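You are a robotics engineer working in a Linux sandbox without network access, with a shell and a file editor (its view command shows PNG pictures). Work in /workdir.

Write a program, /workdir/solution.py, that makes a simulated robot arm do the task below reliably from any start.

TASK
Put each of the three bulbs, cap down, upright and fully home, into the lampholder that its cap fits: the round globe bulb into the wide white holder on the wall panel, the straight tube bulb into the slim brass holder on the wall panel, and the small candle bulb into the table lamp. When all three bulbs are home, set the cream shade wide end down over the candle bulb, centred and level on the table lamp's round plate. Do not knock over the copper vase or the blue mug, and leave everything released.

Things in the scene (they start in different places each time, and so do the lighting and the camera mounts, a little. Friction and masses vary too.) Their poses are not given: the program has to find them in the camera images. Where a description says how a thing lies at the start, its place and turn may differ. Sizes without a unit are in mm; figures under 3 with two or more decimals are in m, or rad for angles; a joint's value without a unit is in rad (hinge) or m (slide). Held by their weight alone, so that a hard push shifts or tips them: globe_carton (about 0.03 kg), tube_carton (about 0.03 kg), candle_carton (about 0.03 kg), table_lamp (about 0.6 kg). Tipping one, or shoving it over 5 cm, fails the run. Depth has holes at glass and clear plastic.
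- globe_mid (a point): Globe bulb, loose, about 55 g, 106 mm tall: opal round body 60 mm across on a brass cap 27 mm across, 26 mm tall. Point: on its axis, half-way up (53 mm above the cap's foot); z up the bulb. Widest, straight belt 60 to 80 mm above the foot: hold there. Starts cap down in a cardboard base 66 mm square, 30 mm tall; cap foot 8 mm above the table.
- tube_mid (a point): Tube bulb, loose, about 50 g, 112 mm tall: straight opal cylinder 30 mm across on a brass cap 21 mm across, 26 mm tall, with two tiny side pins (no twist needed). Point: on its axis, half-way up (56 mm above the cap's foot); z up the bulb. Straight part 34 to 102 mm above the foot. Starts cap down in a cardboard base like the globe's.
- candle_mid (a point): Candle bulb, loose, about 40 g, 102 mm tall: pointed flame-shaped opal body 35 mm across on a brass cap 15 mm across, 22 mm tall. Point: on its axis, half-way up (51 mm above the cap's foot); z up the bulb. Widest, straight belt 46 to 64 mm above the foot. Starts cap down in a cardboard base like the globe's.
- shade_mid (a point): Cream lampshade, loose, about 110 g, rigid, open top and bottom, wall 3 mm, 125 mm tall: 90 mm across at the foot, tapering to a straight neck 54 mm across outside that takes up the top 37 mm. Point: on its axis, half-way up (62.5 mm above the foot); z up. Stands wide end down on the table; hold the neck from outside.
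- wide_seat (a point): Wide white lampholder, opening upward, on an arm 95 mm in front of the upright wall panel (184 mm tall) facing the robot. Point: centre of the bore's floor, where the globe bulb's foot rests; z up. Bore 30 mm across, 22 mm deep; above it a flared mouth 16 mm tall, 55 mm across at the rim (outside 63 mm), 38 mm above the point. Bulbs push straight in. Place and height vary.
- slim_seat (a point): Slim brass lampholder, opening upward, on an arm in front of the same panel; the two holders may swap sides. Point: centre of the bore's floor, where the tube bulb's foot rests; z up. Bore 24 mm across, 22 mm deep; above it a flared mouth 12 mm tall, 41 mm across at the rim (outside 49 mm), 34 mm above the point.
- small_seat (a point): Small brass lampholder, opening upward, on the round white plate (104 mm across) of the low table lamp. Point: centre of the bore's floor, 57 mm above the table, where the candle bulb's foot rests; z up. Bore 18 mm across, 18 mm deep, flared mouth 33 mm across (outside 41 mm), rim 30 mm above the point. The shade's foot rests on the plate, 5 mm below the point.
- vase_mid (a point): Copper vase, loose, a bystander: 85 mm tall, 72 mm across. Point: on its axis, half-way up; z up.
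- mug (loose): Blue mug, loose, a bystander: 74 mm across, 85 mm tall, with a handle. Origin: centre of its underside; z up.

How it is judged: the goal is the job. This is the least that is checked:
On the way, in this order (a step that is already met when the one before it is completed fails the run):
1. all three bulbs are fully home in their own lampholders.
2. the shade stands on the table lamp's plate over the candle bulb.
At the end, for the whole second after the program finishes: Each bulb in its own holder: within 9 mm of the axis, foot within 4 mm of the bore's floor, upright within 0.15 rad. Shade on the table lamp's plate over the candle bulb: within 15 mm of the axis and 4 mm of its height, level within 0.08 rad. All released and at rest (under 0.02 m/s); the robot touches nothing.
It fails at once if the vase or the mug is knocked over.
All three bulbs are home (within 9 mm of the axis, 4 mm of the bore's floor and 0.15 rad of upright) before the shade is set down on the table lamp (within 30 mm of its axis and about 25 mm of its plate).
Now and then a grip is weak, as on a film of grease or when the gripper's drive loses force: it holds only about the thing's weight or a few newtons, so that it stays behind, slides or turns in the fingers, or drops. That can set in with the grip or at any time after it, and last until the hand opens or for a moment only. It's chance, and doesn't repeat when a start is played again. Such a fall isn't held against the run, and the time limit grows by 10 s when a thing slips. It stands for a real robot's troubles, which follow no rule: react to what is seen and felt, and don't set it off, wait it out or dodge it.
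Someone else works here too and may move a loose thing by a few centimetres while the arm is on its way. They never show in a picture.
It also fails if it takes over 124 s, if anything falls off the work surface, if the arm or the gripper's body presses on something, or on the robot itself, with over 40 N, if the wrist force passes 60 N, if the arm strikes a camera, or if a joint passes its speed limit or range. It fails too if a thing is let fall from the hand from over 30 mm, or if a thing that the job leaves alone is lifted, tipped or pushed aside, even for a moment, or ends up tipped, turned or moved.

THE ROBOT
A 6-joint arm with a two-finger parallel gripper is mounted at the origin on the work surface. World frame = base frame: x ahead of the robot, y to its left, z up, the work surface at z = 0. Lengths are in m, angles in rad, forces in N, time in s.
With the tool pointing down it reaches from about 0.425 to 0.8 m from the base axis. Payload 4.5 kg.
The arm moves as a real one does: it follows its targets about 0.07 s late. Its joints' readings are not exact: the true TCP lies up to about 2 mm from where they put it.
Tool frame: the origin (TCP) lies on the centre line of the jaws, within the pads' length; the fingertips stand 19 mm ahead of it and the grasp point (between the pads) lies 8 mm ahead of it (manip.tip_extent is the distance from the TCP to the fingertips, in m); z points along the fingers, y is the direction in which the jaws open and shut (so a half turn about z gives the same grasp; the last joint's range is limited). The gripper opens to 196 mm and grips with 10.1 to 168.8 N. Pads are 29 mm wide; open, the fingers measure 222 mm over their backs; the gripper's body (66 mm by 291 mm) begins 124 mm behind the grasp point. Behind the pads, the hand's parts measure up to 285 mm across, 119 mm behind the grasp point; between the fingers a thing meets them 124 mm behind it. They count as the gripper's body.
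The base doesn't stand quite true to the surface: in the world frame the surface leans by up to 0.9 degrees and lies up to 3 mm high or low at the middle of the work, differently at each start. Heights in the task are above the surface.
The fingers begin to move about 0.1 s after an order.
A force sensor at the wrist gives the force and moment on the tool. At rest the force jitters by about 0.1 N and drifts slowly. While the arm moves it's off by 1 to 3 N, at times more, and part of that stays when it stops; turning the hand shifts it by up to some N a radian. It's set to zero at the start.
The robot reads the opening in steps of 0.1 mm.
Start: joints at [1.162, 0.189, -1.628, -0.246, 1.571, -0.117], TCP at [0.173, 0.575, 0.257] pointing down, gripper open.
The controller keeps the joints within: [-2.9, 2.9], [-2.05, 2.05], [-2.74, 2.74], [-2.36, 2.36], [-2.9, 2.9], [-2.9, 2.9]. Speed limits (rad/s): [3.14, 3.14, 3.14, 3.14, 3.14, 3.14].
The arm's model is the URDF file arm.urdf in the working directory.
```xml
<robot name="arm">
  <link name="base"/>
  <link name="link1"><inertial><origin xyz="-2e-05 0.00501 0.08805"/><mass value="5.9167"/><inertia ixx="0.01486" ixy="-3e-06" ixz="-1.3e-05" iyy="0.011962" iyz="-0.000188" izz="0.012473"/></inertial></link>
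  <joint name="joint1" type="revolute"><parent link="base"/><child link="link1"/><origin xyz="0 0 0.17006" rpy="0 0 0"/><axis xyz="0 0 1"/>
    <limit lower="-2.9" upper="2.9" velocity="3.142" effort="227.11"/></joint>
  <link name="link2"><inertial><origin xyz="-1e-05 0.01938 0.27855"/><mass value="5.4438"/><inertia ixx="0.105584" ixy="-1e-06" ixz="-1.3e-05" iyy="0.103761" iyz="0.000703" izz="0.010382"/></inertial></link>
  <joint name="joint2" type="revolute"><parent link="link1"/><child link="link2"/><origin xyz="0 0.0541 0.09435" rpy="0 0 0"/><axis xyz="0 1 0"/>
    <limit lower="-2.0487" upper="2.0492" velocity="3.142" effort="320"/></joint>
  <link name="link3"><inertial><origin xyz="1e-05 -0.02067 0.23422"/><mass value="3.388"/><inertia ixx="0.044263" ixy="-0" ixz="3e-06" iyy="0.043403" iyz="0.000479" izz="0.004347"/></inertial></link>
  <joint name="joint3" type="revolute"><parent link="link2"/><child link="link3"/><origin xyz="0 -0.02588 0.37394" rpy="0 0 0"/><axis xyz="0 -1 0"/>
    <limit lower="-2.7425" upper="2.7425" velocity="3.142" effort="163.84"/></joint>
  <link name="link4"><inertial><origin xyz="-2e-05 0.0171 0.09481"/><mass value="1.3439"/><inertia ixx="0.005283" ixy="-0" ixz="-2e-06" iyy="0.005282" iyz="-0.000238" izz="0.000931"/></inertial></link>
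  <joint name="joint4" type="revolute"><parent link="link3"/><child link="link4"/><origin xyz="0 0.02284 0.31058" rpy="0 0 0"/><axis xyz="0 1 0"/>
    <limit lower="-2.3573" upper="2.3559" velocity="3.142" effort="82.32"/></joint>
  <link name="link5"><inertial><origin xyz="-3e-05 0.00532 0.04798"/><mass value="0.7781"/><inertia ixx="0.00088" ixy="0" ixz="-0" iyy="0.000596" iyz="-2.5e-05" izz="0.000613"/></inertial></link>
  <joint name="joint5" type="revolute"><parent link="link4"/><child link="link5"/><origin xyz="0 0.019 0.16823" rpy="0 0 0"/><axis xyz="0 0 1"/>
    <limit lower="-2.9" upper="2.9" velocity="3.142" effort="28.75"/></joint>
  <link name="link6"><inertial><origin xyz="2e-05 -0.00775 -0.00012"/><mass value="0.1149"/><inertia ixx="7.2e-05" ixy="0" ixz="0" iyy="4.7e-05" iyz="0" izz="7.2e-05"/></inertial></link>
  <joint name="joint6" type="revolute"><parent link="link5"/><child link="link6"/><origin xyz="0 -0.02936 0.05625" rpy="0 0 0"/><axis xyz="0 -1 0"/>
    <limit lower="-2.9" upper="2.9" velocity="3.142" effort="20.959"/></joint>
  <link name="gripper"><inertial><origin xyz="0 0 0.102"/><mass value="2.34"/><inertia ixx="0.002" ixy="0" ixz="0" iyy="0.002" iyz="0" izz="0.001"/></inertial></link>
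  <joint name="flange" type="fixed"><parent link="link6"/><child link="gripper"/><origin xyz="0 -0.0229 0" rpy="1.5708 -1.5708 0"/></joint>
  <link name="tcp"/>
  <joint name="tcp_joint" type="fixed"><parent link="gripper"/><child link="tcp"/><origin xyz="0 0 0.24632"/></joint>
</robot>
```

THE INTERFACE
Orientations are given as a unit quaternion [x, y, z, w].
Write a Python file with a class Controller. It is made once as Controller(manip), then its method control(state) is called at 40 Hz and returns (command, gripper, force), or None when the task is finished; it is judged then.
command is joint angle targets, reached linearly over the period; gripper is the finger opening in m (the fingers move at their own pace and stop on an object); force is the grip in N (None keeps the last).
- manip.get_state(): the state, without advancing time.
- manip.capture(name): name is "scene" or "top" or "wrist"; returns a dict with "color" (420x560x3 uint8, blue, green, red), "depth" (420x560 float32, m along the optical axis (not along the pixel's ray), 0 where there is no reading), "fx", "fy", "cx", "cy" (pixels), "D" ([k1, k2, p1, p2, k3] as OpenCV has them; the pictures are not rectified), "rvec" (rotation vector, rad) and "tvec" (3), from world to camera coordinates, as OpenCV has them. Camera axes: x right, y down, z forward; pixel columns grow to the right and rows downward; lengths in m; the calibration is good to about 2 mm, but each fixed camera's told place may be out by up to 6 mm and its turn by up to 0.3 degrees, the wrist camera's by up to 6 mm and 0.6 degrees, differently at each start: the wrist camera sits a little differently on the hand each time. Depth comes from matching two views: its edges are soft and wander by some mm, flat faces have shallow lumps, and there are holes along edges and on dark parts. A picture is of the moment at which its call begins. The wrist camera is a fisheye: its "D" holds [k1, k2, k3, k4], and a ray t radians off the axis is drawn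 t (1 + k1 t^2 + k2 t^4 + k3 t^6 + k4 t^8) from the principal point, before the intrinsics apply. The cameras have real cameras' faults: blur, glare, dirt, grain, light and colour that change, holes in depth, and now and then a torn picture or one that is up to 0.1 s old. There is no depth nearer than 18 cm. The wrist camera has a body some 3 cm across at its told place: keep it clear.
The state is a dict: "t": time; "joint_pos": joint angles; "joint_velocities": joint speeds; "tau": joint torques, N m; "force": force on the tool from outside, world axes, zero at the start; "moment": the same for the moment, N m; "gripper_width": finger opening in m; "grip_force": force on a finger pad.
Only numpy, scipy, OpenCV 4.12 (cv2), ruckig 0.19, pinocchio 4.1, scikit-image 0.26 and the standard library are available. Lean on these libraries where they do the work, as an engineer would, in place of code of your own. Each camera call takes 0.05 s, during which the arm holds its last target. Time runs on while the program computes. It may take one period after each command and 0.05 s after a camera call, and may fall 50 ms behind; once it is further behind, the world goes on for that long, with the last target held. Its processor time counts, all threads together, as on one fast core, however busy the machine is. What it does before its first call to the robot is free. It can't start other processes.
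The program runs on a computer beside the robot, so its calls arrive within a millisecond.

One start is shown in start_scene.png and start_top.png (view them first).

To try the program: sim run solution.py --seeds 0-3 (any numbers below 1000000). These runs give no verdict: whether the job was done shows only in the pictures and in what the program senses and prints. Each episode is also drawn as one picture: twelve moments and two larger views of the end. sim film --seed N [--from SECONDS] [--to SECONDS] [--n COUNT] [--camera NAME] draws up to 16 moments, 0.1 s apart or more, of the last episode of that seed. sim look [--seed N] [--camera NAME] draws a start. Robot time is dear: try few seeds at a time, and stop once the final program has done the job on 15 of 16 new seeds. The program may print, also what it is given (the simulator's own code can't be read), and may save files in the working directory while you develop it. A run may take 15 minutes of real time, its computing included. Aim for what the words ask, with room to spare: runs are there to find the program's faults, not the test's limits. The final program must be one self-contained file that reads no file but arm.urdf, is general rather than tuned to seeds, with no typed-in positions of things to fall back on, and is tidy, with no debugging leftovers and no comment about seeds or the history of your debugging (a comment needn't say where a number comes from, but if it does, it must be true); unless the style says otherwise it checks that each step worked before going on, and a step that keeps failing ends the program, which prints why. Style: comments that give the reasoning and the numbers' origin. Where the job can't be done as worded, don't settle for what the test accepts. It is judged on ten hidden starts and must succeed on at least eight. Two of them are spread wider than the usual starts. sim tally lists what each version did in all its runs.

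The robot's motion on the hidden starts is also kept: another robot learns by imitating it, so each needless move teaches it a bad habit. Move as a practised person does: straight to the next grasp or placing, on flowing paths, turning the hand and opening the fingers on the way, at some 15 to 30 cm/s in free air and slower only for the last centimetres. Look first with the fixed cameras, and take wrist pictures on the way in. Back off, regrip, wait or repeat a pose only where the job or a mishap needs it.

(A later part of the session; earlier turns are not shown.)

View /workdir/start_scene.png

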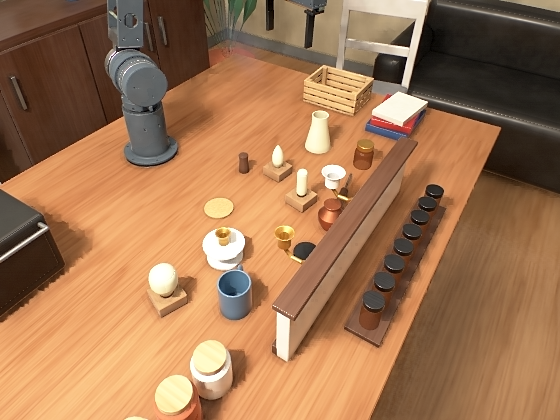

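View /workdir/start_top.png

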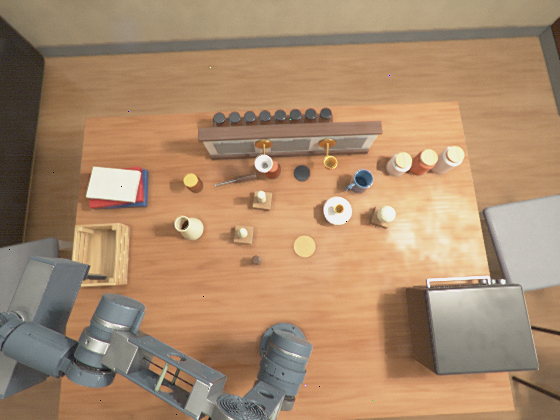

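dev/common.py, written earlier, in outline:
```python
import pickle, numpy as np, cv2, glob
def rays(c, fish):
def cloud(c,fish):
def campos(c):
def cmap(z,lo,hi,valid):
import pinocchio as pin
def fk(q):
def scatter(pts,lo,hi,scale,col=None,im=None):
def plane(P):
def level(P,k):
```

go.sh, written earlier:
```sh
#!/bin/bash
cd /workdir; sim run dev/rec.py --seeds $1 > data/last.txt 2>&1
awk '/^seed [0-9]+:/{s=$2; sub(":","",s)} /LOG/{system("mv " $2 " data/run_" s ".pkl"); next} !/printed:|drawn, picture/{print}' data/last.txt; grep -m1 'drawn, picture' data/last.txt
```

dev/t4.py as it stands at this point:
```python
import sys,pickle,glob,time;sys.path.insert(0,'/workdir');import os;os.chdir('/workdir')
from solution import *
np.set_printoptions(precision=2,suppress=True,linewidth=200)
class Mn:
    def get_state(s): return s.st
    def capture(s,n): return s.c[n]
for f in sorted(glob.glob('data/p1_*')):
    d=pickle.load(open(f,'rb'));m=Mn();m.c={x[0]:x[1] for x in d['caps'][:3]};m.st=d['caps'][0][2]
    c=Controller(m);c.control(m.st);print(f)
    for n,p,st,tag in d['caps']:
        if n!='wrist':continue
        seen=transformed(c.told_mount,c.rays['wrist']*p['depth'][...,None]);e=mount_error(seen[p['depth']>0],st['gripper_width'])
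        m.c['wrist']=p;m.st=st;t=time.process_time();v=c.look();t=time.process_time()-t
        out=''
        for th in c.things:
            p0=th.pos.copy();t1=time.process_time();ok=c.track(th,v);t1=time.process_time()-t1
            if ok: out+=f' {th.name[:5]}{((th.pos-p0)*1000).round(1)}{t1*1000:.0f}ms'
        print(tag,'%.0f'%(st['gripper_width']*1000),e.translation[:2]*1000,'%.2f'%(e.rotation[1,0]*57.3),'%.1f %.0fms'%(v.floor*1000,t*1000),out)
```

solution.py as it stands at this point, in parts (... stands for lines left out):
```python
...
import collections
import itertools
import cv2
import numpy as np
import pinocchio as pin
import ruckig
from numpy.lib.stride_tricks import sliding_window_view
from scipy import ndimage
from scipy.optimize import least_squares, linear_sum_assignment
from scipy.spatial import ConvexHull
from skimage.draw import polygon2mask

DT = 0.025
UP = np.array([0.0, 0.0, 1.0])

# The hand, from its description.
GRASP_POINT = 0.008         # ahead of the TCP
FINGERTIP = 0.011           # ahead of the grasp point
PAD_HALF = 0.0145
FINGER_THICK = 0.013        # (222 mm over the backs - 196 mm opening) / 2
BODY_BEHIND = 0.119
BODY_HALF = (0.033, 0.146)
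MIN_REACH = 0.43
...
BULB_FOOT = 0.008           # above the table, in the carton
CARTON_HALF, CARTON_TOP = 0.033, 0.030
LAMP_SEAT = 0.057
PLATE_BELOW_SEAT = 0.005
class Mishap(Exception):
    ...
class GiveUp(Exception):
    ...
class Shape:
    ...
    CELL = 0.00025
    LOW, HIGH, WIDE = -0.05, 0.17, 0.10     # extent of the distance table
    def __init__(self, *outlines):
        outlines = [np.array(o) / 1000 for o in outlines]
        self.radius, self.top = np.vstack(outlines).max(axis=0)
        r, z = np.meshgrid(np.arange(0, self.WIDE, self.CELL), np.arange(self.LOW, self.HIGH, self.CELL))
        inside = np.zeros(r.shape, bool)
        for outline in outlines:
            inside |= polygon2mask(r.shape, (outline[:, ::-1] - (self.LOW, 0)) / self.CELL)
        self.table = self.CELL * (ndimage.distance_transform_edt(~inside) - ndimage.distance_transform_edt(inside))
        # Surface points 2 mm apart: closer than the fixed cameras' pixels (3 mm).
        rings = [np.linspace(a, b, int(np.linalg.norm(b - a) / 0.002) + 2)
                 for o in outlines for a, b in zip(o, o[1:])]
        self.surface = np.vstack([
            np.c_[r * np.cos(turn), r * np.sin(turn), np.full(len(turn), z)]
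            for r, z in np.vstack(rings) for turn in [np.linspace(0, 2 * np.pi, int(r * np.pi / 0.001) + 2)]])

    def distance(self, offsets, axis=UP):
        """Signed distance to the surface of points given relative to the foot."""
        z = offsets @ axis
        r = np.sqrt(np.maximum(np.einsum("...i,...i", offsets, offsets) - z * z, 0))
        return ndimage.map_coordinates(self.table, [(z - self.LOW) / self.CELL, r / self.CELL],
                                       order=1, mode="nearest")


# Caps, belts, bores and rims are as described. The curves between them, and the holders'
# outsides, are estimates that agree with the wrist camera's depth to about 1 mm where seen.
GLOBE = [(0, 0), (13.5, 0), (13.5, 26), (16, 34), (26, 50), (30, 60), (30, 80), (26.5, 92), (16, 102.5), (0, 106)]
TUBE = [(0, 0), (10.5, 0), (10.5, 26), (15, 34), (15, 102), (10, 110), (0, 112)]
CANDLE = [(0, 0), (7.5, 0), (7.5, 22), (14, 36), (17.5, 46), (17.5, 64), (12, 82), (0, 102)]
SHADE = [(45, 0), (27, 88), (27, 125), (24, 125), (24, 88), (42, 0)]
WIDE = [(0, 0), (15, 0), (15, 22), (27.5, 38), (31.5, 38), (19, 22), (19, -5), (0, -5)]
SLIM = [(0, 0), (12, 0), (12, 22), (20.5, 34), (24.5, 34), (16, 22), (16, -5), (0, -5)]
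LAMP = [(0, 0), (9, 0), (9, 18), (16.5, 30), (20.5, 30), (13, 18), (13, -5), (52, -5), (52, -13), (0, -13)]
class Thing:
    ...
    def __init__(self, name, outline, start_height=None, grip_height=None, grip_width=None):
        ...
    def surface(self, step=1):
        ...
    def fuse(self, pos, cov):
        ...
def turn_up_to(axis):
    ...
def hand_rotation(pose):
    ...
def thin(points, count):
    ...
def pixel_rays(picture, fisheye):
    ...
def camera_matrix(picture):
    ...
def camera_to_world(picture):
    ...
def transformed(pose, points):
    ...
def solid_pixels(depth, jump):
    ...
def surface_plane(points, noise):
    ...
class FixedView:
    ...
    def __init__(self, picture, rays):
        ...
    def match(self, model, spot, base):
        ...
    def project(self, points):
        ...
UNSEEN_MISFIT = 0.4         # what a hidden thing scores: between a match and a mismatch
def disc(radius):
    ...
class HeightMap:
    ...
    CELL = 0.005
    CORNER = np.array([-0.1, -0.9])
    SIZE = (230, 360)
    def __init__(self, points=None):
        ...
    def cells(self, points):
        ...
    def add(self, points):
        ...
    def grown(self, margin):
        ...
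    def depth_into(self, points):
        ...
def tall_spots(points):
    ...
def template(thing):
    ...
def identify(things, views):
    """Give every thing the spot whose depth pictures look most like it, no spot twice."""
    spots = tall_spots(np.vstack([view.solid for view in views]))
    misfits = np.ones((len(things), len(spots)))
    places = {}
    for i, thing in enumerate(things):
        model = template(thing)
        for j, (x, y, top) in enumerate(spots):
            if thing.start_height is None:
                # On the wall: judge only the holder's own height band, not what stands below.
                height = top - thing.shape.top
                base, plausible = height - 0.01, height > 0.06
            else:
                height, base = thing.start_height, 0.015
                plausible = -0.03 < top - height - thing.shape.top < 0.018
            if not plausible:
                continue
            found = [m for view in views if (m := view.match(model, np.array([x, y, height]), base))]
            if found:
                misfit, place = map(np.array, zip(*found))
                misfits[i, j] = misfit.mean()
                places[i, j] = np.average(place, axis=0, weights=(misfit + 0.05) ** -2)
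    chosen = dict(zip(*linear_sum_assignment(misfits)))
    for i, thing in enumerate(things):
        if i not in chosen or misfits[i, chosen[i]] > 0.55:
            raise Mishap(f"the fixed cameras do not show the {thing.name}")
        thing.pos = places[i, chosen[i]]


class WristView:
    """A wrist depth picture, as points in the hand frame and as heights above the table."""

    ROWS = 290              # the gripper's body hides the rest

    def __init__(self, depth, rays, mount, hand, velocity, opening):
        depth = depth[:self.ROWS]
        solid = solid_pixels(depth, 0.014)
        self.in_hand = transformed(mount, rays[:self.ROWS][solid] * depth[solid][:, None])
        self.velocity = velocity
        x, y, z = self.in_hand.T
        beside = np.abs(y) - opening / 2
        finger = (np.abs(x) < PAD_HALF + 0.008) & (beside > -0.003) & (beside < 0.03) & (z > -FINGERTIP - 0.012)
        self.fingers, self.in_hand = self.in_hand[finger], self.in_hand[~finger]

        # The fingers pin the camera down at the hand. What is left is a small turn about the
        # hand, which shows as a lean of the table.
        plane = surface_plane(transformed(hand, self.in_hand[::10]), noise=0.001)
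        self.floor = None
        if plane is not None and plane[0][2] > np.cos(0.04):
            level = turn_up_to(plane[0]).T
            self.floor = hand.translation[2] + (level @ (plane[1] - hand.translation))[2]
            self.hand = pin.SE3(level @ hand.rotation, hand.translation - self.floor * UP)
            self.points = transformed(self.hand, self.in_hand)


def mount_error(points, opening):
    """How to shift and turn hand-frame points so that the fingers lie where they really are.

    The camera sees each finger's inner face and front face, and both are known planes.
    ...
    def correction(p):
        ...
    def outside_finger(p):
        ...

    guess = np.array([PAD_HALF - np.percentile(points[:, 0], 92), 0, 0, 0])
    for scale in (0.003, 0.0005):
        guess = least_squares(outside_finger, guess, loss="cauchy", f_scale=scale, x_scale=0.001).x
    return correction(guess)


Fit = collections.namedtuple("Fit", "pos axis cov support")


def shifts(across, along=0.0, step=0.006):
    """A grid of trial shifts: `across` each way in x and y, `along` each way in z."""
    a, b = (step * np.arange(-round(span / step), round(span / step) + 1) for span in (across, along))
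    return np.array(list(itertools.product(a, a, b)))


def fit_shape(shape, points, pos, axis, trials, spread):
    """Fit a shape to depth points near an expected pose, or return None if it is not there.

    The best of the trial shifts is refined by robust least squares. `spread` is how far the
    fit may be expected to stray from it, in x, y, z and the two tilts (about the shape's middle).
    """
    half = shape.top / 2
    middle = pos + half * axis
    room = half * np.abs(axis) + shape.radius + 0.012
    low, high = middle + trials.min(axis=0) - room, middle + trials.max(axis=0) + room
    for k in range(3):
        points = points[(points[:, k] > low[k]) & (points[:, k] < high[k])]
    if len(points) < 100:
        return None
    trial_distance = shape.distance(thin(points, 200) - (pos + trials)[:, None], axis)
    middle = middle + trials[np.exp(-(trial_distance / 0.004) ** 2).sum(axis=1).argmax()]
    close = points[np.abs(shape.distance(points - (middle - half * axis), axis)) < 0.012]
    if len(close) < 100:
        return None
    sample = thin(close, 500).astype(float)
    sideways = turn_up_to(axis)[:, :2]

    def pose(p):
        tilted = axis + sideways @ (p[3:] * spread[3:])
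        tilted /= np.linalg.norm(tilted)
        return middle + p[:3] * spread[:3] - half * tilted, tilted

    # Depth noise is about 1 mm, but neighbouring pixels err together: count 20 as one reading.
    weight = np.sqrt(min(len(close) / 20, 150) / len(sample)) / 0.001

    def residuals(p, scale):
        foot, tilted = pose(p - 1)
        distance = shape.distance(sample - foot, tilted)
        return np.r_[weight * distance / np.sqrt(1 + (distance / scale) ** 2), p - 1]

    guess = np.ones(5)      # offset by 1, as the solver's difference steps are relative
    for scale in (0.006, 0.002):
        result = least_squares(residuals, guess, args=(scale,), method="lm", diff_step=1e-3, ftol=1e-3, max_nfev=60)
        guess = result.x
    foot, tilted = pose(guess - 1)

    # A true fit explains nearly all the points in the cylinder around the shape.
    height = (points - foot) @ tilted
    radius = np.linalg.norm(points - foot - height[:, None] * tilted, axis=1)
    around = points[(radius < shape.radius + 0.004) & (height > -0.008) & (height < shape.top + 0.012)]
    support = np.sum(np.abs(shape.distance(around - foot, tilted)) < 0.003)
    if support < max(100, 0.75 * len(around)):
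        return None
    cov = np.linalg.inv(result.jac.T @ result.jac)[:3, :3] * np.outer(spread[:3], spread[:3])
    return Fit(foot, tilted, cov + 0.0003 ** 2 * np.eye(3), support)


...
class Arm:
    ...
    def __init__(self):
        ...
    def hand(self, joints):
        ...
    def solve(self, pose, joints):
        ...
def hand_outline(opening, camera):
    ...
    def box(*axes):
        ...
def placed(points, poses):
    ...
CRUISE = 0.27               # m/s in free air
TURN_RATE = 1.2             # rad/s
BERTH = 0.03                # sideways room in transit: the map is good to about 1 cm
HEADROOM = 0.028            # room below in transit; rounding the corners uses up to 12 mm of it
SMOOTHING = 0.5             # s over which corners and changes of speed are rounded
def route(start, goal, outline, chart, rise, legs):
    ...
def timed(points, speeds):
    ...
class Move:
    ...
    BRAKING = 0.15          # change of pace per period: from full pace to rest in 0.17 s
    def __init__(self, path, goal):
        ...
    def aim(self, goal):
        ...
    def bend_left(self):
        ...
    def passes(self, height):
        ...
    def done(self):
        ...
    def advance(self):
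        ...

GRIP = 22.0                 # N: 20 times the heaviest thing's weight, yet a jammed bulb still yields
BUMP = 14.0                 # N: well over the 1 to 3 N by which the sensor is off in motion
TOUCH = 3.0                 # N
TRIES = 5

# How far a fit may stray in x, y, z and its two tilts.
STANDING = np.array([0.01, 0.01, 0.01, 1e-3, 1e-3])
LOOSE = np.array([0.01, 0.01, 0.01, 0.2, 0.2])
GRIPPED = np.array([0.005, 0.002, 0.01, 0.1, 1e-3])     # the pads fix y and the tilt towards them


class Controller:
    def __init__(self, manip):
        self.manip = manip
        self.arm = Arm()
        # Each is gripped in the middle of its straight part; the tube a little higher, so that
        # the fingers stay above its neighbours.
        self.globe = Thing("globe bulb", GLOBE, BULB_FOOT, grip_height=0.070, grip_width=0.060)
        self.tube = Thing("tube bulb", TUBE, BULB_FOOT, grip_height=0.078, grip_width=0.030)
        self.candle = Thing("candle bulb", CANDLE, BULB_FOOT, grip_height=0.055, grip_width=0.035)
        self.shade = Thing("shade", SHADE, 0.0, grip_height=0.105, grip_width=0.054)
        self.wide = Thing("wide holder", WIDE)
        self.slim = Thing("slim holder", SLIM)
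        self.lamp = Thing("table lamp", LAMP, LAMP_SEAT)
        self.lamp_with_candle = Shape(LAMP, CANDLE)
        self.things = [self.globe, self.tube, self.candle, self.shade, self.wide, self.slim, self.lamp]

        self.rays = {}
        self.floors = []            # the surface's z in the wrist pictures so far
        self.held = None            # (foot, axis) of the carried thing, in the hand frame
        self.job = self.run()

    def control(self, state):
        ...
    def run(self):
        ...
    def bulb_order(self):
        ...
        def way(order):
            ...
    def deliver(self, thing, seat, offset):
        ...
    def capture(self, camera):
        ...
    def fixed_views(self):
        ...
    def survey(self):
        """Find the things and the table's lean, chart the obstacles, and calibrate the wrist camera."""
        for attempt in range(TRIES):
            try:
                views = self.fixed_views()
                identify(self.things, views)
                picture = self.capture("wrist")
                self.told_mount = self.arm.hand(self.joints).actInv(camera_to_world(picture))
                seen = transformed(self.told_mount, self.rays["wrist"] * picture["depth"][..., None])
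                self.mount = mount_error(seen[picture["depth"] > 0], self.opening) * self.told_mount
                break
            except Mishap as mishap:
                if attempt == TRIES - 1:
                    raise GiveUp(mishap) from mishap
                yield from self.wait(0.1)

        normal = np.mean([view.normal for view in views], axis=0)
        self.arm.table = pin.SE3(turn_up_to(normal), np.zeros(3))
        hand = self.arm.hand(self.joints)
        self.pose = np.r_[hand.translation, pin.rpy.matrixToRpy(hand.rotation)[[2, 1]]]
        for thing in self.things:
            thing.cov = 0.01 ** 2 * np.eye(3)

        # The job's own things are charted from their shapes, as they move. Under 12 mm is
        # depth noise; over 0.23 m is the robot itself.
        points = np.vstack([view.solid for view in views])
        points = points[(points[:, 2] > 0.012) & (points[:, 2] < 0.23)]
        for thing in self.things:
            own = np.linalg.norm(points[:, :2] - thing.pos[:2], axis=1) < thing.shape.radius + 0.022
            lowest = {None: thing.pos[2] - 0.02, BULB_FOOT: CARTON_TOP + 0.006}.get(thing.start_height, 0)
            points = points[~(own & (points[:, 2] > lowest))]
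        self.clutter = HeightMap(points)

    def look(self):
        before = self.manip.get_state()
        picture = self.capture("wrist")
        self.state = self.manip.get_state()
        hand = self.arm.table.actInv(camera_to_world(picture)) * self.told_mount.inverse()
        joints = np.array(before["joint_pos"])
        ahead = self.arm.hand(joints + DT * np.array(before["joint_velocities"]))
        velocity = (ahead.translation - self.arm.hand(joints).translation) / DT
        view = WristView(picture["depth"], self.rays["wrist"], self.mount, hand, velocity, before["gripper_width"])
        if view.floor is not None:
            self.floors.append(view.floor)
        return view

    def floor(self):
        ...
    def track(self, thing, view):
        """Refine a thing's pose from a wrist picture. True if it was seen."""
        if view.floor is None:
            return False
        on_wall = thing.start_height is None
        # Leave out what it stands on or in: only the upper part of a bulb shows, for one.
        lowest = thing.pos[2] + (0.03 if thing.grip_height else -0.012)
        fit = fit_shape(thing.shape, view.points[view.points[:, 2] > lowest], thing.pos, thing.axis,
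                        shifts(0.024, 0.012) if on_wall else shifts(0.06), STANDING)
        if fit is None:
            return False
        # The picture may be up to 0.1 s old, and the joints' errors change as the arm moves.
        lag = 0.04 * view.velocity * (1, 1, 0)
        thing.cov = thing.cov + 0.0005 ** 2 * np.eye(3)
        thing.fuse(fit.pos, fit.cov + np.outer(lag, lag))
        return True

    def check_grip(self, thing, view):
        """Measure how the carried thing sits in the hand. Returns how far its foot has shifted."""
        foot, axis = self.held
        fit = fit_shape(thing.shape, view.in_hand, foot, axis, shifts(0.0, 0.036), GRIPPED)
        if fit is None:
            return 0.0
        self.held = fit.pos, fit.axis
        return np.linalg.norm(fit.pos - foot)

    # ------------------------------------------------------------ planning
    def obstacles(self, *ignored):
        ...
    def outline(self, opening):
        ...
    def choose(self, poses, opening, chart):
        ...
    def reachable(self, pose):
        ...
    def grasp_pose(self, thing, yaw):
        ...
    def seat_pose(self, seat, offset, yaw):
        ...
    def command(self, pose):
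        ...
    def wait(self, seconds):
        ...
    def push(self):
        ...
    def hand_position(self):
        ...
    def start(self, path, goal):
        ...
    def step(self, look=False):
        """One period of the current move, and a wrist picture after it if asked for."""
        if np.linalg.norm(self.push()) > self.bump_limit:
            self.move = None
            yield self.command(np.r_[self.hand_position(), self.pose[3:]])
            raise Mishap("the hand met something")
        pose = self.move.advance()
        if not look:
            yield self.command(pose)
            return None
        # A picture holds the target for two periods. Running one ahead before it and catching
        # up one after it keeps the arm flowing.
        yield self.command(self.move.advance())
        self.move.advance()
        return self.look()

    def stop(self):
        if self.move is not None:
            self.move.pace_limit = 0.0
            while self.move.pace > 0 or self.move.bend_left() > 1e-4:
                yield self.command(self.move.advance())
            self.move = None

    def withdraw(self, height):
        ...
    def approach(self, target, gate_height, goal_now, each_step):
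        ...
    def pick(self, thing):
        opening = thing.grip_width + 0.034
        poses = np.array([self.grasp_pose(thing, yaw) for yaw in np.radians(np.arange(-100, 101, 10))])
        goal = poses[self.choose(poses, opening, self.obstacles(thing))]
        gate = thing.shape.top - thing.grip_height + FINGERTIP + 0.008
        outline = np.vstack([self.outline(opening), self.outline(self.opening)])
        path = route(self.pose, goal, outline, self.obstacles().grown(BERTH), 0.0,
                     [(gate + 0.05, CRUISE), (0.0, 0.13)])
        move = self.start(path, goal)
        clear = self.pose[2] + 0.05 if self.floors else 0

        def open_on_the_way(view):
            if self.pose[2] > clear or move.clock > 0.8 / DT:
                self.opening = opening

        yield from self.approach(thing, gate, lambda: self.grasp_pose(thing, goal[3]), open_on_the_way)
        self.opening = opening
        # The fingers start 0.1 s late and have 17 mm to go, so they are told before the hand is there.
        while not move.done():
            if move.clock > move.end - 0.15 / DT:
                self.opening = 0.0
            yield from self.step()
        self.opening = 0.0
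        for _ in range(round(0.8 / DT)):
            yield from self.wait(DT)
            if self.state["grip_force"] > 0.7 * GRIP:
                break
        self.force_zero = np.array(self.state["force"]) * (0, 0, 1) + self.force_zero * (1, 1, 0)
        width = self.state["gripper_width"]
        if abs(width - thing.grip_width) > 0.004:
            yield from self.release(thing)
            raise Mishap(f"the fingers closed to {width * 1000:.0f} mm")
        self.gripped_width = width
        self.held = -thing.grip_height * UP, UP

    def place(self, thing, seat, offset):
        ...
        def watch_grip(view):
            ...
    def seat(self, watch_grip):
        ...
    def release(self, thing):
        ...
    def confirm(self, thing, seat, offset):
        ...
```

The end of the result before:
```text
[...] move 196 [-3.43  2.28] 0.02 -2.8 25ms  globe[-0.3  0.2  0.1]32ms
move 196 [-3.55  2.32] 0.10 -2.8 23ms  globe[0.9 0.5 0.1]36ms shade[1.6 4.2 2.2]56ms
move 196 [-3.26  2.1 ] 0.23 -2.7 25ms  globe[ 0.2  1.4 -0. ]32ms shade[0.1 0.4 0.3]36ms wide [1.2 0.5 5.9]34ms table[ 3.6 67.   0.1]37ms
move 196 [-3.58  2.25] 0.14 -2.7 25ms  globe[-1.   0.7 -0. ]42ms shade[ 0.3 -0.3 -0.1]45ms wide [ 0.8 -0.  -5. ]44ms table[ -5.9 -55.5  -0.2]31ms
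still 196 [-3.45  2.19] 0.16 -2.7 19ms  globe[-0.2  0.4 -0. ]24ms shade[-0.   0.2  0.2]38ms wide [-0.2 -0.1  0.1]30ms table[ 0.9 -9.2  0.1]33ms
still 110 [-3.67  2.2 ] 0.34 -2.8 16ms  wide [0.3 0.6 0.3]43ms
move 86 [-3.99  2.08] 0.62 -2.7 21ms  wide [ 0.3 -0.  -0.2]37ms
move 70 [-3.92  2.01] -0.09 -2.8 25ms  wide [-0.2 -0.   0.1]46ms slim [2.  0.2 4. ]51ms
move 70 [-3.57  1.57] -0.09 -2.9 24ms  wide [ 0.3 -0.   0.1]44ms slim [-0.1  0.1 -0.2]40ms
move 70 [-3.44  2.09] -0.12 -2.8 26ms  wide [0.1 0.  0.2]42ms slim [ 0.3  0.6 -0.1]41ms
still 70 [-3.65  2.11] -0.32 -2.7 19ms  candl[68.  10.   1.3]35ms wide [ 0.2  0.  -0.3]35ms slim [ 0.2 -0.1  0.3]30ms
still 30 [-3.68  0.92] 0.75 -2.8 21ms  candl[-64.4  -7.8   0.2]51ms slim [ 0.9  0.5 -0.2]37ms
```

```bash
cd /workdir; python3 - <<'E'
s=open('solution.py').read()
def rep(a,b):
    global s
    assert s.count(a)==1,(s.count(a),a)
    s=s.replace(a,b)
def between(a,b,new):
    global s
    i=s.index(a);j=s.index(b,i);s=s[:i]+new+s[j:]
rep("        # Surface points 2 mm apart","        self.slopes = np.gradient(ndimage.gaussian_filter(self.table, 3), self.CELL)\n        # Surface points 2 mm apart")
between("    def distance(self, offsets","\n\n# Caps, belts",'''    def distance(self, offsets, axis):
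        """Signed distance to the surface of points given relative to the foot."""
        z = offsets @ axis
        r = np.sqrt(np.maximum(np.einsum("...i,...i", offsets, offsets) - z * z, 0))
        return self.lookup(self.table, r, z)

    def normals(self, offsets, axis):
        z = offsets @ axis
        radial = offsets - z[:, None] * axis
        r = np.linalg.norm(radial, axis=1) + 1e-9
        along, outward = (self.lookup(slope, r, z) for slope in self.slopes)
        return along[:, None] * axis + (outward / r)[:, None] * radial

    def lookup(self, table, r, z):
        return ndimage.map_coordinates(table, [(z - self.LOW) / self.CELL, r / self.CELL], order=1, mode="nearest")
''')
rep('''    ROWS = 290              # the gripper's body hides the rest

''','''    USED = np.s_[:290:2, ::2]       # every other pixel will do; the gripper's body hides the rest

''')
rep('''        depth = depth[:self.ROWS]
        solid = solid_pixels(depth, 0.014)
        self.in_hand = transformed(mount, rays[:self.ROWS][solid] * depth[solid][:, None])
''','''        solid = solid_pixels(depth, 0.014)[self.USED]
        self.in_hand = transformed(mount, (rays[self.USED] * depth[self.USED][..., None])[solid])
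        self.eye = mount.translation
        self.ray_step = rays[210, 282, 0] - rays[210, 280, 0]
''')
rep("self.fingers, self.in_hand = self.in_hand[finger], self.in_hand[~finger]","self.in_hand = self.in_hand[~finger]")
rep("self.in_hand[::10])","self.in_hand[::12])")
rep('''            self.points = transformed(self.hand, self.in_hand)
''','''            self.points = transformed(self.hand, self.in_hand)

    def coverage(self, fit, shape):
        """The area that a fit's points cover, as a share of the shape's cross-section."""
        spacing = self.ray_step * np.linalg.norm(fit.pos + shape.top / 2 * fit.axis - self.hand.act(self.eye))
        return fit.support * spacing ** 2 / (np.pi * shape.radius ** 2)
''')
rep("step=0.006):","step=0.008):")
between("    for k in range(3):\n        points = points[(points[:, k]","    # A true fit explains",'''    for k in (1, 0, 2):
        points = points[(points[:, k] > low[k]) & (points[:, k] < high[k])]
    if len(points) < MIN_POINTS:
        return None
    trial_distance = shape.distance(thin(points, 150) - (pos + trials)[:, None], axis)
    middle = middle + trials[np.exp(-(trial_distance / 0.005) ** 2).sum(axis=1).argmax()]
    close = points[np.abs(shape.distance(points - (middle - half * axis), axis)) < 0.012]
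    if len(close) < MIN_POINTS:
        return None
    sample = thin(close, 500).astype(float)
    sideways = turn_up_to(axis)[:, :2]

    def pose(p):
        tilted = axis + sideways @ (p[3:] * spread[3:])
        tilted /= np.linalg.norm(tilted)
        return middle + p[:3] * spread[:3] - half * tilted, tilted

    # Depth noise is about 1 mm, but neighbouring points err together: count five as one reading.
    weight = np.sqrt(min(len(close) / 5, 150) / len(sample)) / 0.001

    def residuals(p, scale):
        foot, tilted = pose(p)
        distance = shape.distance(sample - foot, tilted)
        return np.r_[weight * distance / np.sqrt(1 + (distance / scale) ** 2), p]

    def jacobian(p, scale):
        foot, tilted = pose(p)
        offsets = sample - foot
        normals = shape.normals(offsets, tilted)
        arms = offsets - half * tilted
        tilting = (normals @ tilted)[:, None] * (arms @ sideways) - (arms @ tilted)[:, None] * (normals @ sideways)
        trust = weight * (1 + (shape.distance(offsets, tilted) / scale) ** 2) ** -1.5
        return np.vstack([trust[:, None] * np.c_[-normals, tilting] * spread, np.eye(5)])

    guess = np.zeros(5)
    for scale in (0.006, 0.002):
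        result = least_squares(residuals, guess, jacobian, args=(scale,), method="lm", ftol=1e-3, max_nfev=10)
        guess = result.x
    foot, tilted = pose(guess)

''')
rep("max(100, 0.75","max(MIN_POINTS, 0.75")
rep('''Fit = collections''','''MIN_POINTS = 40
Fit = collections''')
rep('''        if fit is None:
            return False
        # The picture''','''        if fit is None:
            return False
        # A sliver at the picture's edge fits many shapes: it takes a fuller view to believe a jump.
        jump = np.linalg.norm(fit.pos - thing.pos) > 0.004
        if view.coverage(fit, thing.shape) < (0.4 if jump else 0.15):
            return False
        # The picture''')
rep("shifts(0.024, 0.012) if on_wall else shifts(0.06)","shifts(0.016, 0.016) if on_wall else shifts(0.056)")
rep('''        self.clutter = HeightMap(points)
''','''        self.clutter = HeightMap(points)
        self.wrist_view(picture, self.state)
''')
rep('''        self.state = self.manip.get_state()
        hand = self.arm''','''        self.state = self.manip.get_state()
        return self.wrist_view(picture, before)

    def wrist_view(self, picture, before):
        hand = self.arm''')
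rep("self.pose[2] + 0.05 if self.floors else 0","self.pose[2] + 0.05")
rep("        self.held = None            #","        self.move = None\n        self.held = None            #")
rep("DT = 0.025\n","cv2.setNumThreads(1)        # every thread's time counts\n\nDT = 0.025\n")
open('solution.py','w').write(s)
E
sed -i "s/out+=f' {th.name\[:5\]}/out+=f' {th.name[:5]}/" dev/t4.py
OMP_NUM_THREADS=1 python3 dev/t4.py
```

```text
data/p1_2.pkl
start 197 [5.16 1.91] 0.31 -6.3 10ms 
start 197 [5.2  1.97] 0.16 -6.3 9ms 
move 196 [5.17 1.89] 0.33 -6.3 9ms 
move 196 [5.1  1.95] 0.25 -6.3 10ms  shade[-2.3 -3.2  0.3]18ms
move 196 [5.09 1.94] 0.24 -6.4 10ms  shade[0.3 0.7 0.9]28ms
move 196 [5.23 1.86] 0.29 -6.4 9ms  shade[ 0.1 -0.   0.4]19ms
move 196 [5.19 1.99] 0.24 -6.4 11ms 
move 196 [5.04 1.93] 0.20 -6.4 9ms 
move 196 [5.02 1.95] 0.27 -6.4 8ms  shade[ 5.7 -0.9 -0.9]14ms wide [-1.4 -0.3  7.5]22ms
still 196 [5.31 2.  ] 0.26 -6.4 9ms  shade[-0.5 -1.4  0.9]28ms wide [ 0.2 -0.3  0.1]11ms
still 110 [5.1 1.7] -0.03 -6.3 9ms  globe[-0.7 -3.6 -0. ]17ms wide [ 2.3 -2.6 -1.5]18ms
move 86 [5.09 1.83] 0.09 -6.3 9ms  globe[ 0.1 -0.  -0.2]12ms wide [-0.1 -0.  -0.1]11ms
move 70 [4.9  1.79] 0.69 -6.2 8ms  globe[-0.4  0.   0.6]19ms shade[-0.8 -0.  -0.3]18ms wide [ 0.1  0.  -0.1]24ms slim [-0.6 -1.2  0.7]25ms
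move 70 [4.59 1.75] 0.64 -5.9 9ms  globe[ 0.   0.  -0.1]15ms wide [-0.   0.   0.2]14ms slim [-0.  -0.3  0.5]14ms
move 70 [4.6  1.76] 0.66 -5.6 9ms  wide [0.3 0.  0.1]26ms slim [ 0.1 -0.4  0. ]18ms
still 70 [4.69 1.83] 0.51 -5.6 10ms  wide [0.1 0.7 0.1]20ms slim [0.5 0.1 0.1]12ms
still 30 [5.06 1.57] 0.58 -4.6 9ms  globe[ 1.2  1.  -0.2]12ms slim [ 0.9 -0.4 -0.2]13ms table[-0.   0.2  0.3]16ms
data/p1_3.pkl
start 197 [0.77 0.67] -0.09 -4.6 6ms 
start 197 [1.11 0.62] -0.14 -4.6 6ms 
move 196 [0.91 0.62] -0.14 -4.6 5ms 
move 196 [0.88 0.55] -0.14 -4.7 7ms 
move 196 [0.96 0.74] -0.08 -4.9 6ms  candl[0.4 1.8 0.3]13ms
move 196 [0.66 0.67] -0.13 -5.2 6ms  candl[ 0.9 -0.1  1.1]6ms shade[ 0.  -0.4 -0.3]16ms
move 196 [0.86 0.68] -0.18 -5.4 6ms  candl[ 0.5  0.5 -0.3]7ms shade[-0.3 -0.1  1.9]15ms
move 196 [0.86 0.67] -0.11 -5.7 6ms  candl[-0.6  1.1  0.5]7ms shade[ 0.7 -0.1  5.9]11ms wide [1.3 5.3 3.3]14ms
move 196 [0.96 0.67] -0.11 -5.7 7ms  candl[-1.8  1.7  0.8]8ms wide [-1.6 -3.  -0.4]15ms
still 196 [0.88 0.68] -0.16 -5.7 7ms  candl[ 0.7 -0.2  0.3]6ms shade[ 0.4 -0.1  0.1]10ms wide [-0.1  0.3  0. ]11ms
still 110 [0.66 0.37] -0.09 -6.1 6ms  shade[ 0.6 -0.1  0. ]7ms wide [ 0.7 -0.1  0.1]11ms slim [ 3.   1.6 -0.3]14ms
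move 86 [0.73 0.4 ] -0.19 -6.2 6ms  wide [ 0.7 -0.   0.1]12ms slim [-0.1 -0.   0.1]10ms
move 70 [0.54 0.48] 0.31 -6.2 6ms  wide [-0.1 -0.  -0. ]10ms slim [ 0.5  0.  -0.1]14ms
move 70 [0.54 0.28] 0.24 -6.4 8ms  shade[1.6 0.2 0.5]19ms wide [ 0.4 -0.  -0.5]11ms slim [-0.6  0.   0.6]11ms
move 70 [0.51 0.2 ] 0.22 -6.5 7ms  shade[1.  0.1 0.2]14ms wide [ 0.4  0.  -0. ]9ms slim [ 1.  -0.  -0.3]7ms
still 70 [0.65 0.34] 0.36 -6.5 8ms  shade[-0.2 -1.5 -0.3]20ms wide [0.1 0.2 0.2]11ms slim [-0.1 -0.8 -0.2]13ms
still 30 [1.03 0.29] 0.17 -6.7 13ms  tube [ 3.2  1.  -0.9]24ms slim [ 0.4 -0.5  0.3]18ms
data/p1_4.pkl
start 197 [-1.13  0.67] -0.18 7.5 7ms 
start 197 [-1.24  0.58] -0.28 7.5 6ms 
move 196 [-1.29  0.68] -0.33 7.5 9ms 
move 196 [-0.92  0.62] -0.24 7.6 7ms 
move 196 [-1.29  0.61] -0.31 7.7 6ms  table[ 2.5  4.6 -0.4]11ms
move 196 [-1.06  0.76] -0.26 7.9 14ms  table[-0.2  0.4 -0.1]23ms
move 196 [-1.17  0.7 ] -0.30 8.1 13ms  table[0.2 0.1 0.1]26ms
move 196 [-1.05  0.72] -0.37 8.3 14ms  wide [2.4 7.3 1.5]37ms table[-0.  -0.3 -0. ]22ms
move 196 [-1.18  0.68] -0.32 8.3 15ms  wide [-1.   1.2 -0. ]37ms table[ 0.1  0.6 -0. ]30ms
still 196 [-1.2  0.5] -0.33 8.4 14ms  wide [ 0.1 -0.1 -0. ]21ms table[0.6 0.2 0. ]18ms
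still 110 [-1.21  0.5 ] -0.23 9.0 14ms  wide [ 0.5 -0.5  0.3]21ms slim [ 2.3  7.4 -1.7]21ms table[-1.  -0.1 -0.3]19ms
move 86 [-1.34  0.57] -0.12 8.9 11ms  wide [-0.1 -0.   0.1]33ms slim [ 0.8 -0.1  0.7]28ms
move 70 [-0.98  0.44] 0.05 9.0 12ms  wide [ 0.3  0.  -0.2]26ms slim [ 0.3  0.  -1. ]34ms table[-0.4 -0.   0.2]19ms
move 70 [-1.05  0.5 ] -0.08 9.0 13ms  wide [ 0.  -0.   0.2]29ms slim [-0.7  0.   0.1]23ms
move 70 [-1.12  0.14] 0.61 9.1 11ms  wide [ 0.2 -0.  -0.5]26ms slim [ 0.4 -0.1 -0.4]20ms
still 70 [-1.19  0.2 ] 0.13 9.2 6ms  wide [-0.3 -1.6 -0.2]23ms slim [-0.1 -1.7  0. ]23ms
still 30 [-1.21 -0.56] -0.13 8.7 14ms  shade[2.2 6.4 0.7]41ms slim [-0.1 -0.7  0.2]17ms
data/p1_5.pkl
start 197 [-3.4  2.3] 0.23 -2.9 12ms 
start 197 [-3.45  2.16] 0.18 -2.9 11ms 
move 196 [-3.63  2.3 ] 0.14 -2.9 11ms 
move 196 [-3.58  2.28] 0.16 -3.0 13ms  globe[ 0.2  1.7 -0.7]20ms
move 196 [-3.34  2.41] 0.25 -2.8 10ms  globe[-0.4 -0.1  0.3]17ms
move 196 [-3.43  2.28] 0.02 -2.8 10ms  globe[-0.3  0.2  0.2]13ms
move 196 [-3.55  2.32] 0.10 -2.8 10ms  globe[0.9 0.5 0.1]16ms
move 196 [-3.26  2.1 ] 0.23 -2.8 11ms  globe[0.1 1.2 0.1]15ms wide [1.1 0.3 1.4]20ms
move 196 [-3.58  2.25] 0.14 -2.6 11ms  globe[-0.9  0.8 -0.2]16ms wide [ 0.8  0.2 -0.2]26ms
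still 196 [-3.45  2.19] 0.16 -2.8 11ms  globe[-0.3  0.3  0.1]14ms wide [-0.1 -0.1 -0.1]24ms
still 110 [-3.67  2.2 ] 0.34 -2.7 11ms  wide [0.3 0.3 0.2]14ms
move 86 [-3.99  2.08] 0.62 -2.8 11ms  wide [ 0.3  0.  -0.2]14ms
move 70 [-3.92  2.01] -0.09 -2.8 10ms  wide [-0.2 -0.   0.2]10ms slim [2.4 0.2 4.3]22ms
move 70 [-3.57  1.57] -0.09 -2.8 8ms  wide [ 0.2  0.  -0.1]18ms slim [-0.4  0.5 -0.5]20ms
move 70 [-3.44  2.09] -0.12 -2.8 8ms  wide [0.2 0.  0.4]29ms slim [0.1 0.5 0.1]12ms
still 70 [-3.65  2.11] -0.32 -2.8 8ms  wide [ 0.   0.2 -0.3]26ms slim [ 0.1 -0.1  0.2]16ms
still 30 [-3.68  0.92] 0.75 -2.7 8ms  candl[3.7 2.  1.5]12ms slim [ 0.9  0.3 -0.2]20ms
```

```bash
cd /workdir; python3 - <<'E'
s=open('solution.py').read()
s=s.replace("""        fit = fit_shape(thing.shape, view.points[view.points[:, 2] > lowest], thing.pos, thing.axis,
                        shifts(0.016, 0.016) if on_wall else shifts(0.056), STANDING)""","""        trials, spread = (shifts(0.016, 0.016), ON_WALL) if on_wall else (shifts(0.056), STANDING)
        fit = fit_shape(thing.shape, view.points[view.points[:, 2] > lowest], thing.pos, thing.axis, trials, spread)""")
s=s.replace("STANDING = np.array([0.01, 0.01, 0.01, 1e-3, 1e-3])","STANDING = np.array([0.01, 0.01, 0.0003, 1e-3, 1e-3])\nON_WALL = np.array([0.01, 0.01, 0.01, 1e-3, 1e-3])")
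open('solution.py','w').write(s)
E
cat > dev/show.py <<'E'
import sys,pickle
from common import *
def load(s):
    f=open(f'/workdir/data/run_{s}.pkl','rb');L=[]
    while True:
        try:L.append(pickle.load(f))
        except Exception:return L
if __name__=='__main__':
    np.set_printoptions(precision=1,suppress=True,linewidth=200)
    L=load(sys.argv[1]);t0,t1=(float(sys.argv[2]),float(sys.argv[3])) if len(sys.argv)>2 else (0,0)
    every=int(sys.argv[4]) if len(sys.argv)>4 else 1
    pp=None;k=0
    for e in L:
        if e[0]=='fit' and (t1==0 or t0<=e[1]<=t1):
            r=e[4];print('%.2f'%e[1],e[2],e[3],'%.0fms'%(e[5]*1000),'floor',np.array(e[6])*1000,None if r is None else (str(r[0]*1000),str(r[1][:2]*100),str(np.sqrt(np.diag(r[2]))*1000),int(r[3])))
        if e[0]=='st':
            st=e[1];T=fk(st['joint_pos']);p=e[7].T@(T.translation+.008*T.rotation[:,2])
            v=0 if pp is None else np.linalg.norm(p-pp[0])/(st['t']-pp[1]);pp=(p,st['t']);k+=1
            if t0<=st['t']<=t1 and t1 and k%every==0:
                print('  %.3f'%st['t'],p*1000,'v%3.0f'%(v*1000),'togo',None if e[4] is None else (e[4][0][:3]-p)*1000,'pace',None if e[4] is None else '%.2f'%e[4][1],'F',st['force']-e[6],'w%.1f'%(st['gripper_width']*1000),'g%.1f'%st['grip_force'],'yaw%.0f pit%.0f'%tuple(np.degrees(e[3][3:])),'%.0fms'%(e[5]*1000))
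E
time dev/go.sh 2; cd dev; python3 show.py 2
```

```text
seed 2: stopped at 27.16 s: the program stopped with an error, or used up its computing time (27.16 s, 0.28 s of it while the program computed)
  peaks (forces smoothed over 0.04 s; joint_speed as a share of its limit): {'wrist_N': 15.75, 'joint_speed': 0.4}; upsets: ['table_lamp was moved 19 mm at 13.3 s']
    Traceback (most recent call last):
      File "/workdir/dev/rec.py", line 23, in control
        t=time.process_time(); r=s.c.control(st); mv=getattr(s.c,'move',None)
                                 ~~~~~~~~~~~^^^^
      File "solution.py", line 658, in control
        return next(self.job, None)
      File "solution.py", line 672, in run
        yield from self.deliver(self.shade, self.lamp, -PLATE_BELOW_SEAT)
      File "solution.py", line 690, in deliver
        yield from self.pick(thing)
      File "solution.py", line 927, in pick
        yield from self.approach(thing, gate, lambda: self.grasp_pose(thing, goal[3]), open_on_the_way)
      File "solution.py", line 897, in approach
        view = yield from self.step(look=due or again)
               ^^^^^^^^^^^^^^^^^^^^^^^^^^^^^^^^^^^^^^^
      File "solution.py", line 868, in step
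        return self.look()
               ~~~~~~~~~^^
      File "solution.py", line 745, in look
        picture = self.capture("wrist")
      File "solution.py", line 701, in capture
        picture = self.manip.capture(camera)
      File "/workdir/dev/rec.py", line 10, in capture
        pickle.dump(('cap',n,d,st),s.f); return c
        ~~~~~~~~~~~^^^^^^^^^^^^^^^^^^^^
    OSError: [Errno 27] File too large
    20.6 s, globe bulb: the wrist camera does not show the wide holder
    22.9 s, globe bulb: the hand met something
1 run
seed 2 drawn, picture: /workdir/pics/film_7_2.png
2.21 track ['tube bulb'] 20ms floor [-5.9] ('[438.2 119.2   8. ]', '[ 0. -0.]', '[0.5 0.4 0.4]', 300)
2.61 track ['tube bulb'] 16ms floor [-5.6] ('[438.4 119.7   8.1]', '[-0. -0.]', '[0.6 0.5 0.4]', 189)
2.96 track ['tube bulb'] 12ms floor [-5.3] ('[439.6 120.1   8. ]', '[ 0. -0.]', '[0.5 0.5 0.4]', 206)
3.28 track ['tube bulb'] 8ms floor [-5.2] ('[438.8 119.6   7.8]', '[-0. -0.]', '[0.4 0.5 0.3]', 306)
4.78 check_grip ['tube bulb'] 12ms floor [-5.2] ('[ -0.8   0.  -77.5]', '[-0.3  0. ]', '[0.4 0.4 0.4]', 424)
5.81 check_grip ['tube bulb'] 12ms floor [-5.5] ('[ -1.6  -0.  -77.3]', '[0.5 0. ]', '[0.4 0.4 0.4]', 417)
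5.81 track ['slim holder'] 24ms floor [-5.5] ('[ 670.1 -186.4  127.8]', '[-0. -0.]', '[0.4 0.4 0.4]', 593)
6.21 check_grip ['tube bulb'] 12ms floor [-5.5] ('[ -1.2   0.1 -77.4]', '[0.1 0. ]', '[0.4 0.4 0.4]', 408)
6.21 track ['slim holder'] 16ms floor [-5.5] ('[ 670.3 -186.2  128. ]', '[0. 0.]', '[0.4 0.4 0.4]', 367)
6.56 check_grip ['tube bulb'] 4ms floor [-5.4] ('[ -1.2   0.  -77.6]', '[0.3 0. ]', '[0.4 0.4 0.4]', 417)
6.56 track ['slim holder'] 12ms floor [-5.4] ('[ 670.4 -185.1  128.1]', '[0. 0.]', '[0.6 0.4 0.4]', 204)
6.88 check_grip ['tube bulb'] 20ms floor [-5.2] ('[ -1.5  -0.  -77.4]', '[0.5 0. ]', '[0.4 0.4 0.4]', 424)
6.88 track ['slim holder'] 16ms floor [-5.2] ('[ 673.8 -185.   132.3]', '[0. 0.]', '[0.6 0.5 0.6]', 154)
6.96 check_grip ['tube bulb'] 16ms floor [-5.2] ('[ -0.9   0.2 -77.8]', '[0. 0.]', '[0.4 0.4 0.4]', 416)
6.96 track ['slim holder'] 12ms floor [-5.2] ('[ 671.4 -185.7  129.4]', '[ 0. -0.]', '[0.7 0.5 0.6]', 143)
8.43 confirm ['tube bulb'] 20ms floor [-5.] ('[ 670.1 -185.6  128.2]', '[ 0.4 -1. ]', '[0.4 0.7 0.4]', 449)
9.43 track ['candle bulb'] 0ms floor [-5.2] None
9.83 track ['candle bulb'] 24ms floor [-5.1] ('[462.8 -46.7   8.3]', '[ 0. -0.]', '[0.4 0.5 0.4]', 172)
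10.18 track ['candle bulb'] 16ms floor [-4.8] ('[462.8 -47.7   8.6]', '[0. 0.]', '[0.4 0.4 0.4]', 226)
10.51 track ['candle bulb'] 16ms floor [-4.7] ('[462.4 -47.7   8.9]', '[0. 0.]', '[0.4 0.4 0.4]', 310)
12.11 check_grip ['candle bulb'] 8ms floor [-4.6] ('[ -4.5   0.1 -54.1]', '[5.2 0. ]', '[0.4 0.4 0.7]', 450)
12.96 check_grip ['candle bulb'] 12ms floor [-4.1] ('[ -4.7   0.1 -54.5]', '[ 5.8 -0. ]', '[0.5 0.4 0.7]', 437)
12.96 track ['table lamp'] 24ms floor [-4.1] ('[ 408.1 -400.4   57.2]', '[0. 0.]', '[0.5 0.4 0.3]', 1592)
13.36 check_grip ['candle bulb'] 8ms floor [-3.6] ('[ -5.1   0.2 -54.3]', '[6.1 0. ]', '[0.5 0.4 0.7]', 441)
13.36 track ['table lamp'] 16ms floor [-3.6] ('[ 425.1 -408.7   57.3]', '[ 0. -0.]', '[0.5 0.5 0.3]', 1420)
13.71 check_grip ['candle bulb'] 20ms floor [-3.2] ('[ -4.7   0.2 -53.8]', '[5.3 0. ]', '[0.5 0.4 0.7]', 437)
13.71 track ['table lamp'] 28ms floor [-3.2] ('[ 422.9 -409.6   57.3]', '[-0. -0.]', '[0.5 0.5 0.3]', 1084)
15.03 confirm ['candle bulb'] 24ms floor [-3.] ('[ 425.6 -412.2   59.8]', '[4.3 1.5]', '[0.5 0.6 0.5]', 489)
15.98 track ['globe bulb'] 24ms floor [-3.8] ('[ 528.8 -192.     8. ]', '[0. 0.]', '[0.4 0.4 0.3]', 813)
16.38 track ['globe bulb'] 8ms floor [-4.3] ('[ 528.1 -191.9    8.2]', '[-0.  0.]', '[0.4 0.4 0.3]', 644)
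16.73 track ['globe bulb'] 8ms floor [-4.5] ('[ 527.5 -192.3    8.1]', '[0. 0.]', '[0.4 0.4 0.3]', 763)
17.06 track ['globe bulb'] 16ms floor [-4.3] ('[ 527.6 -192.5    8. ]', '[0. 0.]', '[0.4 0.4 0.3]', 1010)
18.58 check_grip ['globe bulb'] 16ms floor [-4.3] ('[  1.4   0.3 -69.9]', '[-2.5  0. ]', '[0.9 0.4 0.3]', 1132)
19.33 check_grip ['globe bulb'] 8ms floor [-5.4] ('[ -0.4   0.2 -69.8]', '[0.1 0. ]', '[0.8 0.4 0.3]', 1131)
19.33 track ['wide holder'] 28ms floor [-5.4] ('[668.1  70.3 133. ]', '[-0. -0.]', '[0.4 0.4 0.3]', 1152)
19.73 check_grip ['globe bulb'] 20ms floor [-6.1] ('[ -0.5   0.2 -69.9]', '[-0.  0.]', '[0.8 0.4 0.3]', 1122)
19.73 track ['wide holder'] 20ms floor [-6.1] ('[667.2  70.3 133.4]', '[-0. -0.]', '[0.4 0.4 0.3]', 673)
20.08 check_grip ['globe bulb'] 8ms floor [-6.3] ('[ -1.9   0.3 -69.8]', '[2.1 0. ]', '[0.9 0.4 0.3]', 1129)
20.08 track ['wide holder'] 12ms floor [-6.3] ('[665.7  69.7 131.7]', '[0. 0.]', '[0.7 0.7 0.6]', 150)
20.41 check_grip ['globe bulb'] 16ms floor [-6.2] ('[ -2.2   0.3 -69.8]', '[2.2 0. ]', '[0.8 0.4 0.3]', 1134)
20.41 track ['wide holder'] 16ms floor [-6.2] ('[666.1  69.2 131.8]', '[ 0. -0.]', '[0.8 1.1 0.7]', 89)
20.48 check_grip ['globe bulb'] 12ms floor [-6.1] ('[ -1.7   0.3 -69.8]', '[1.5 0. ]', '[0.8 0.4 0.3]', 1125)
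20.48 track ['wide holder'] 12ms floor [-6.1] ('[666.1  69.4 131.8]', '[0. 0.]', '[0.7 1.1 0.6]', 94)
20.56 check_grip ['globe bulb'] 4ms floor [-6.1] ('[ -0.8   0.3 -69.9]', '[0.4 0. ]', '[0.8 0.4 0.3]', 1132)
20.56 track ['wide holder'] 8ms floor [-6.1] ('[669.3  70.1 135.8]', '[ 0. -0.]', '[2.2 0.8 2.4]', 89)
20.63 check_grip ['globe bulb'] 4ms floor [-6.1] ('[ -1.    0.2 -69.9]', '[0.6 0. ]', '[0.8 0.4 0.3]', 1110)
20.63 track ['wide holder'] 4ms floor [-6.1] ('[665.9  69.  131.7]', '[ 0. -0.]', '[0.9 1.2 0.7]', 80)
23.46 check_grip ['globe bulb'] 24ms floor [-6.1] ('[ 11.    0.3 -69.3]', '[-14.8   0. ]', '[0.5 0.4 0.3]', 1155)
23.53 check_grip ['globe bulb'] 12ms floor [-6.1] ('[  2.4   0.2 -69.9]', '[-3.7 -0. ]', '[0.8 0.4 0.3]', 1116)
23.53 track ['wide holder'] 8ms floor [-6.1] ('[676.3  70.1 143.1]', '[ 0. -0.]', '[1.6 0.8 1.7]', 69)
23.83 check_grip ['globe bulb'] 4ms floor [-6.3] ('[  3.    0.4 -70. ]', '[-4.3  0. ]', '[0.9 0.4 0.3]', 1116)
23.83 track ['wide holder'] 8ms floor [-6.3] ('[669.1  69.9 135.6]', '[ 0. -0.]', '[0.9 0.6 0.9]', 158)
25.41 confirm ['globe bulb'] 16ms floor [-6.] ('[666.7  70.3 133.1]', '[-0.7 -2. ]', '[0.8 0.8 0.3]', 1136)
26.76 track ['shade'] 20ms floor [-6.5] ('[485.2 369.1   0. ]', '[-0. -0.]', '[0.4 0.8 0.4]', 209)

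real	2m36.645s
user	0m0.113s
sys	0m0.035s
```

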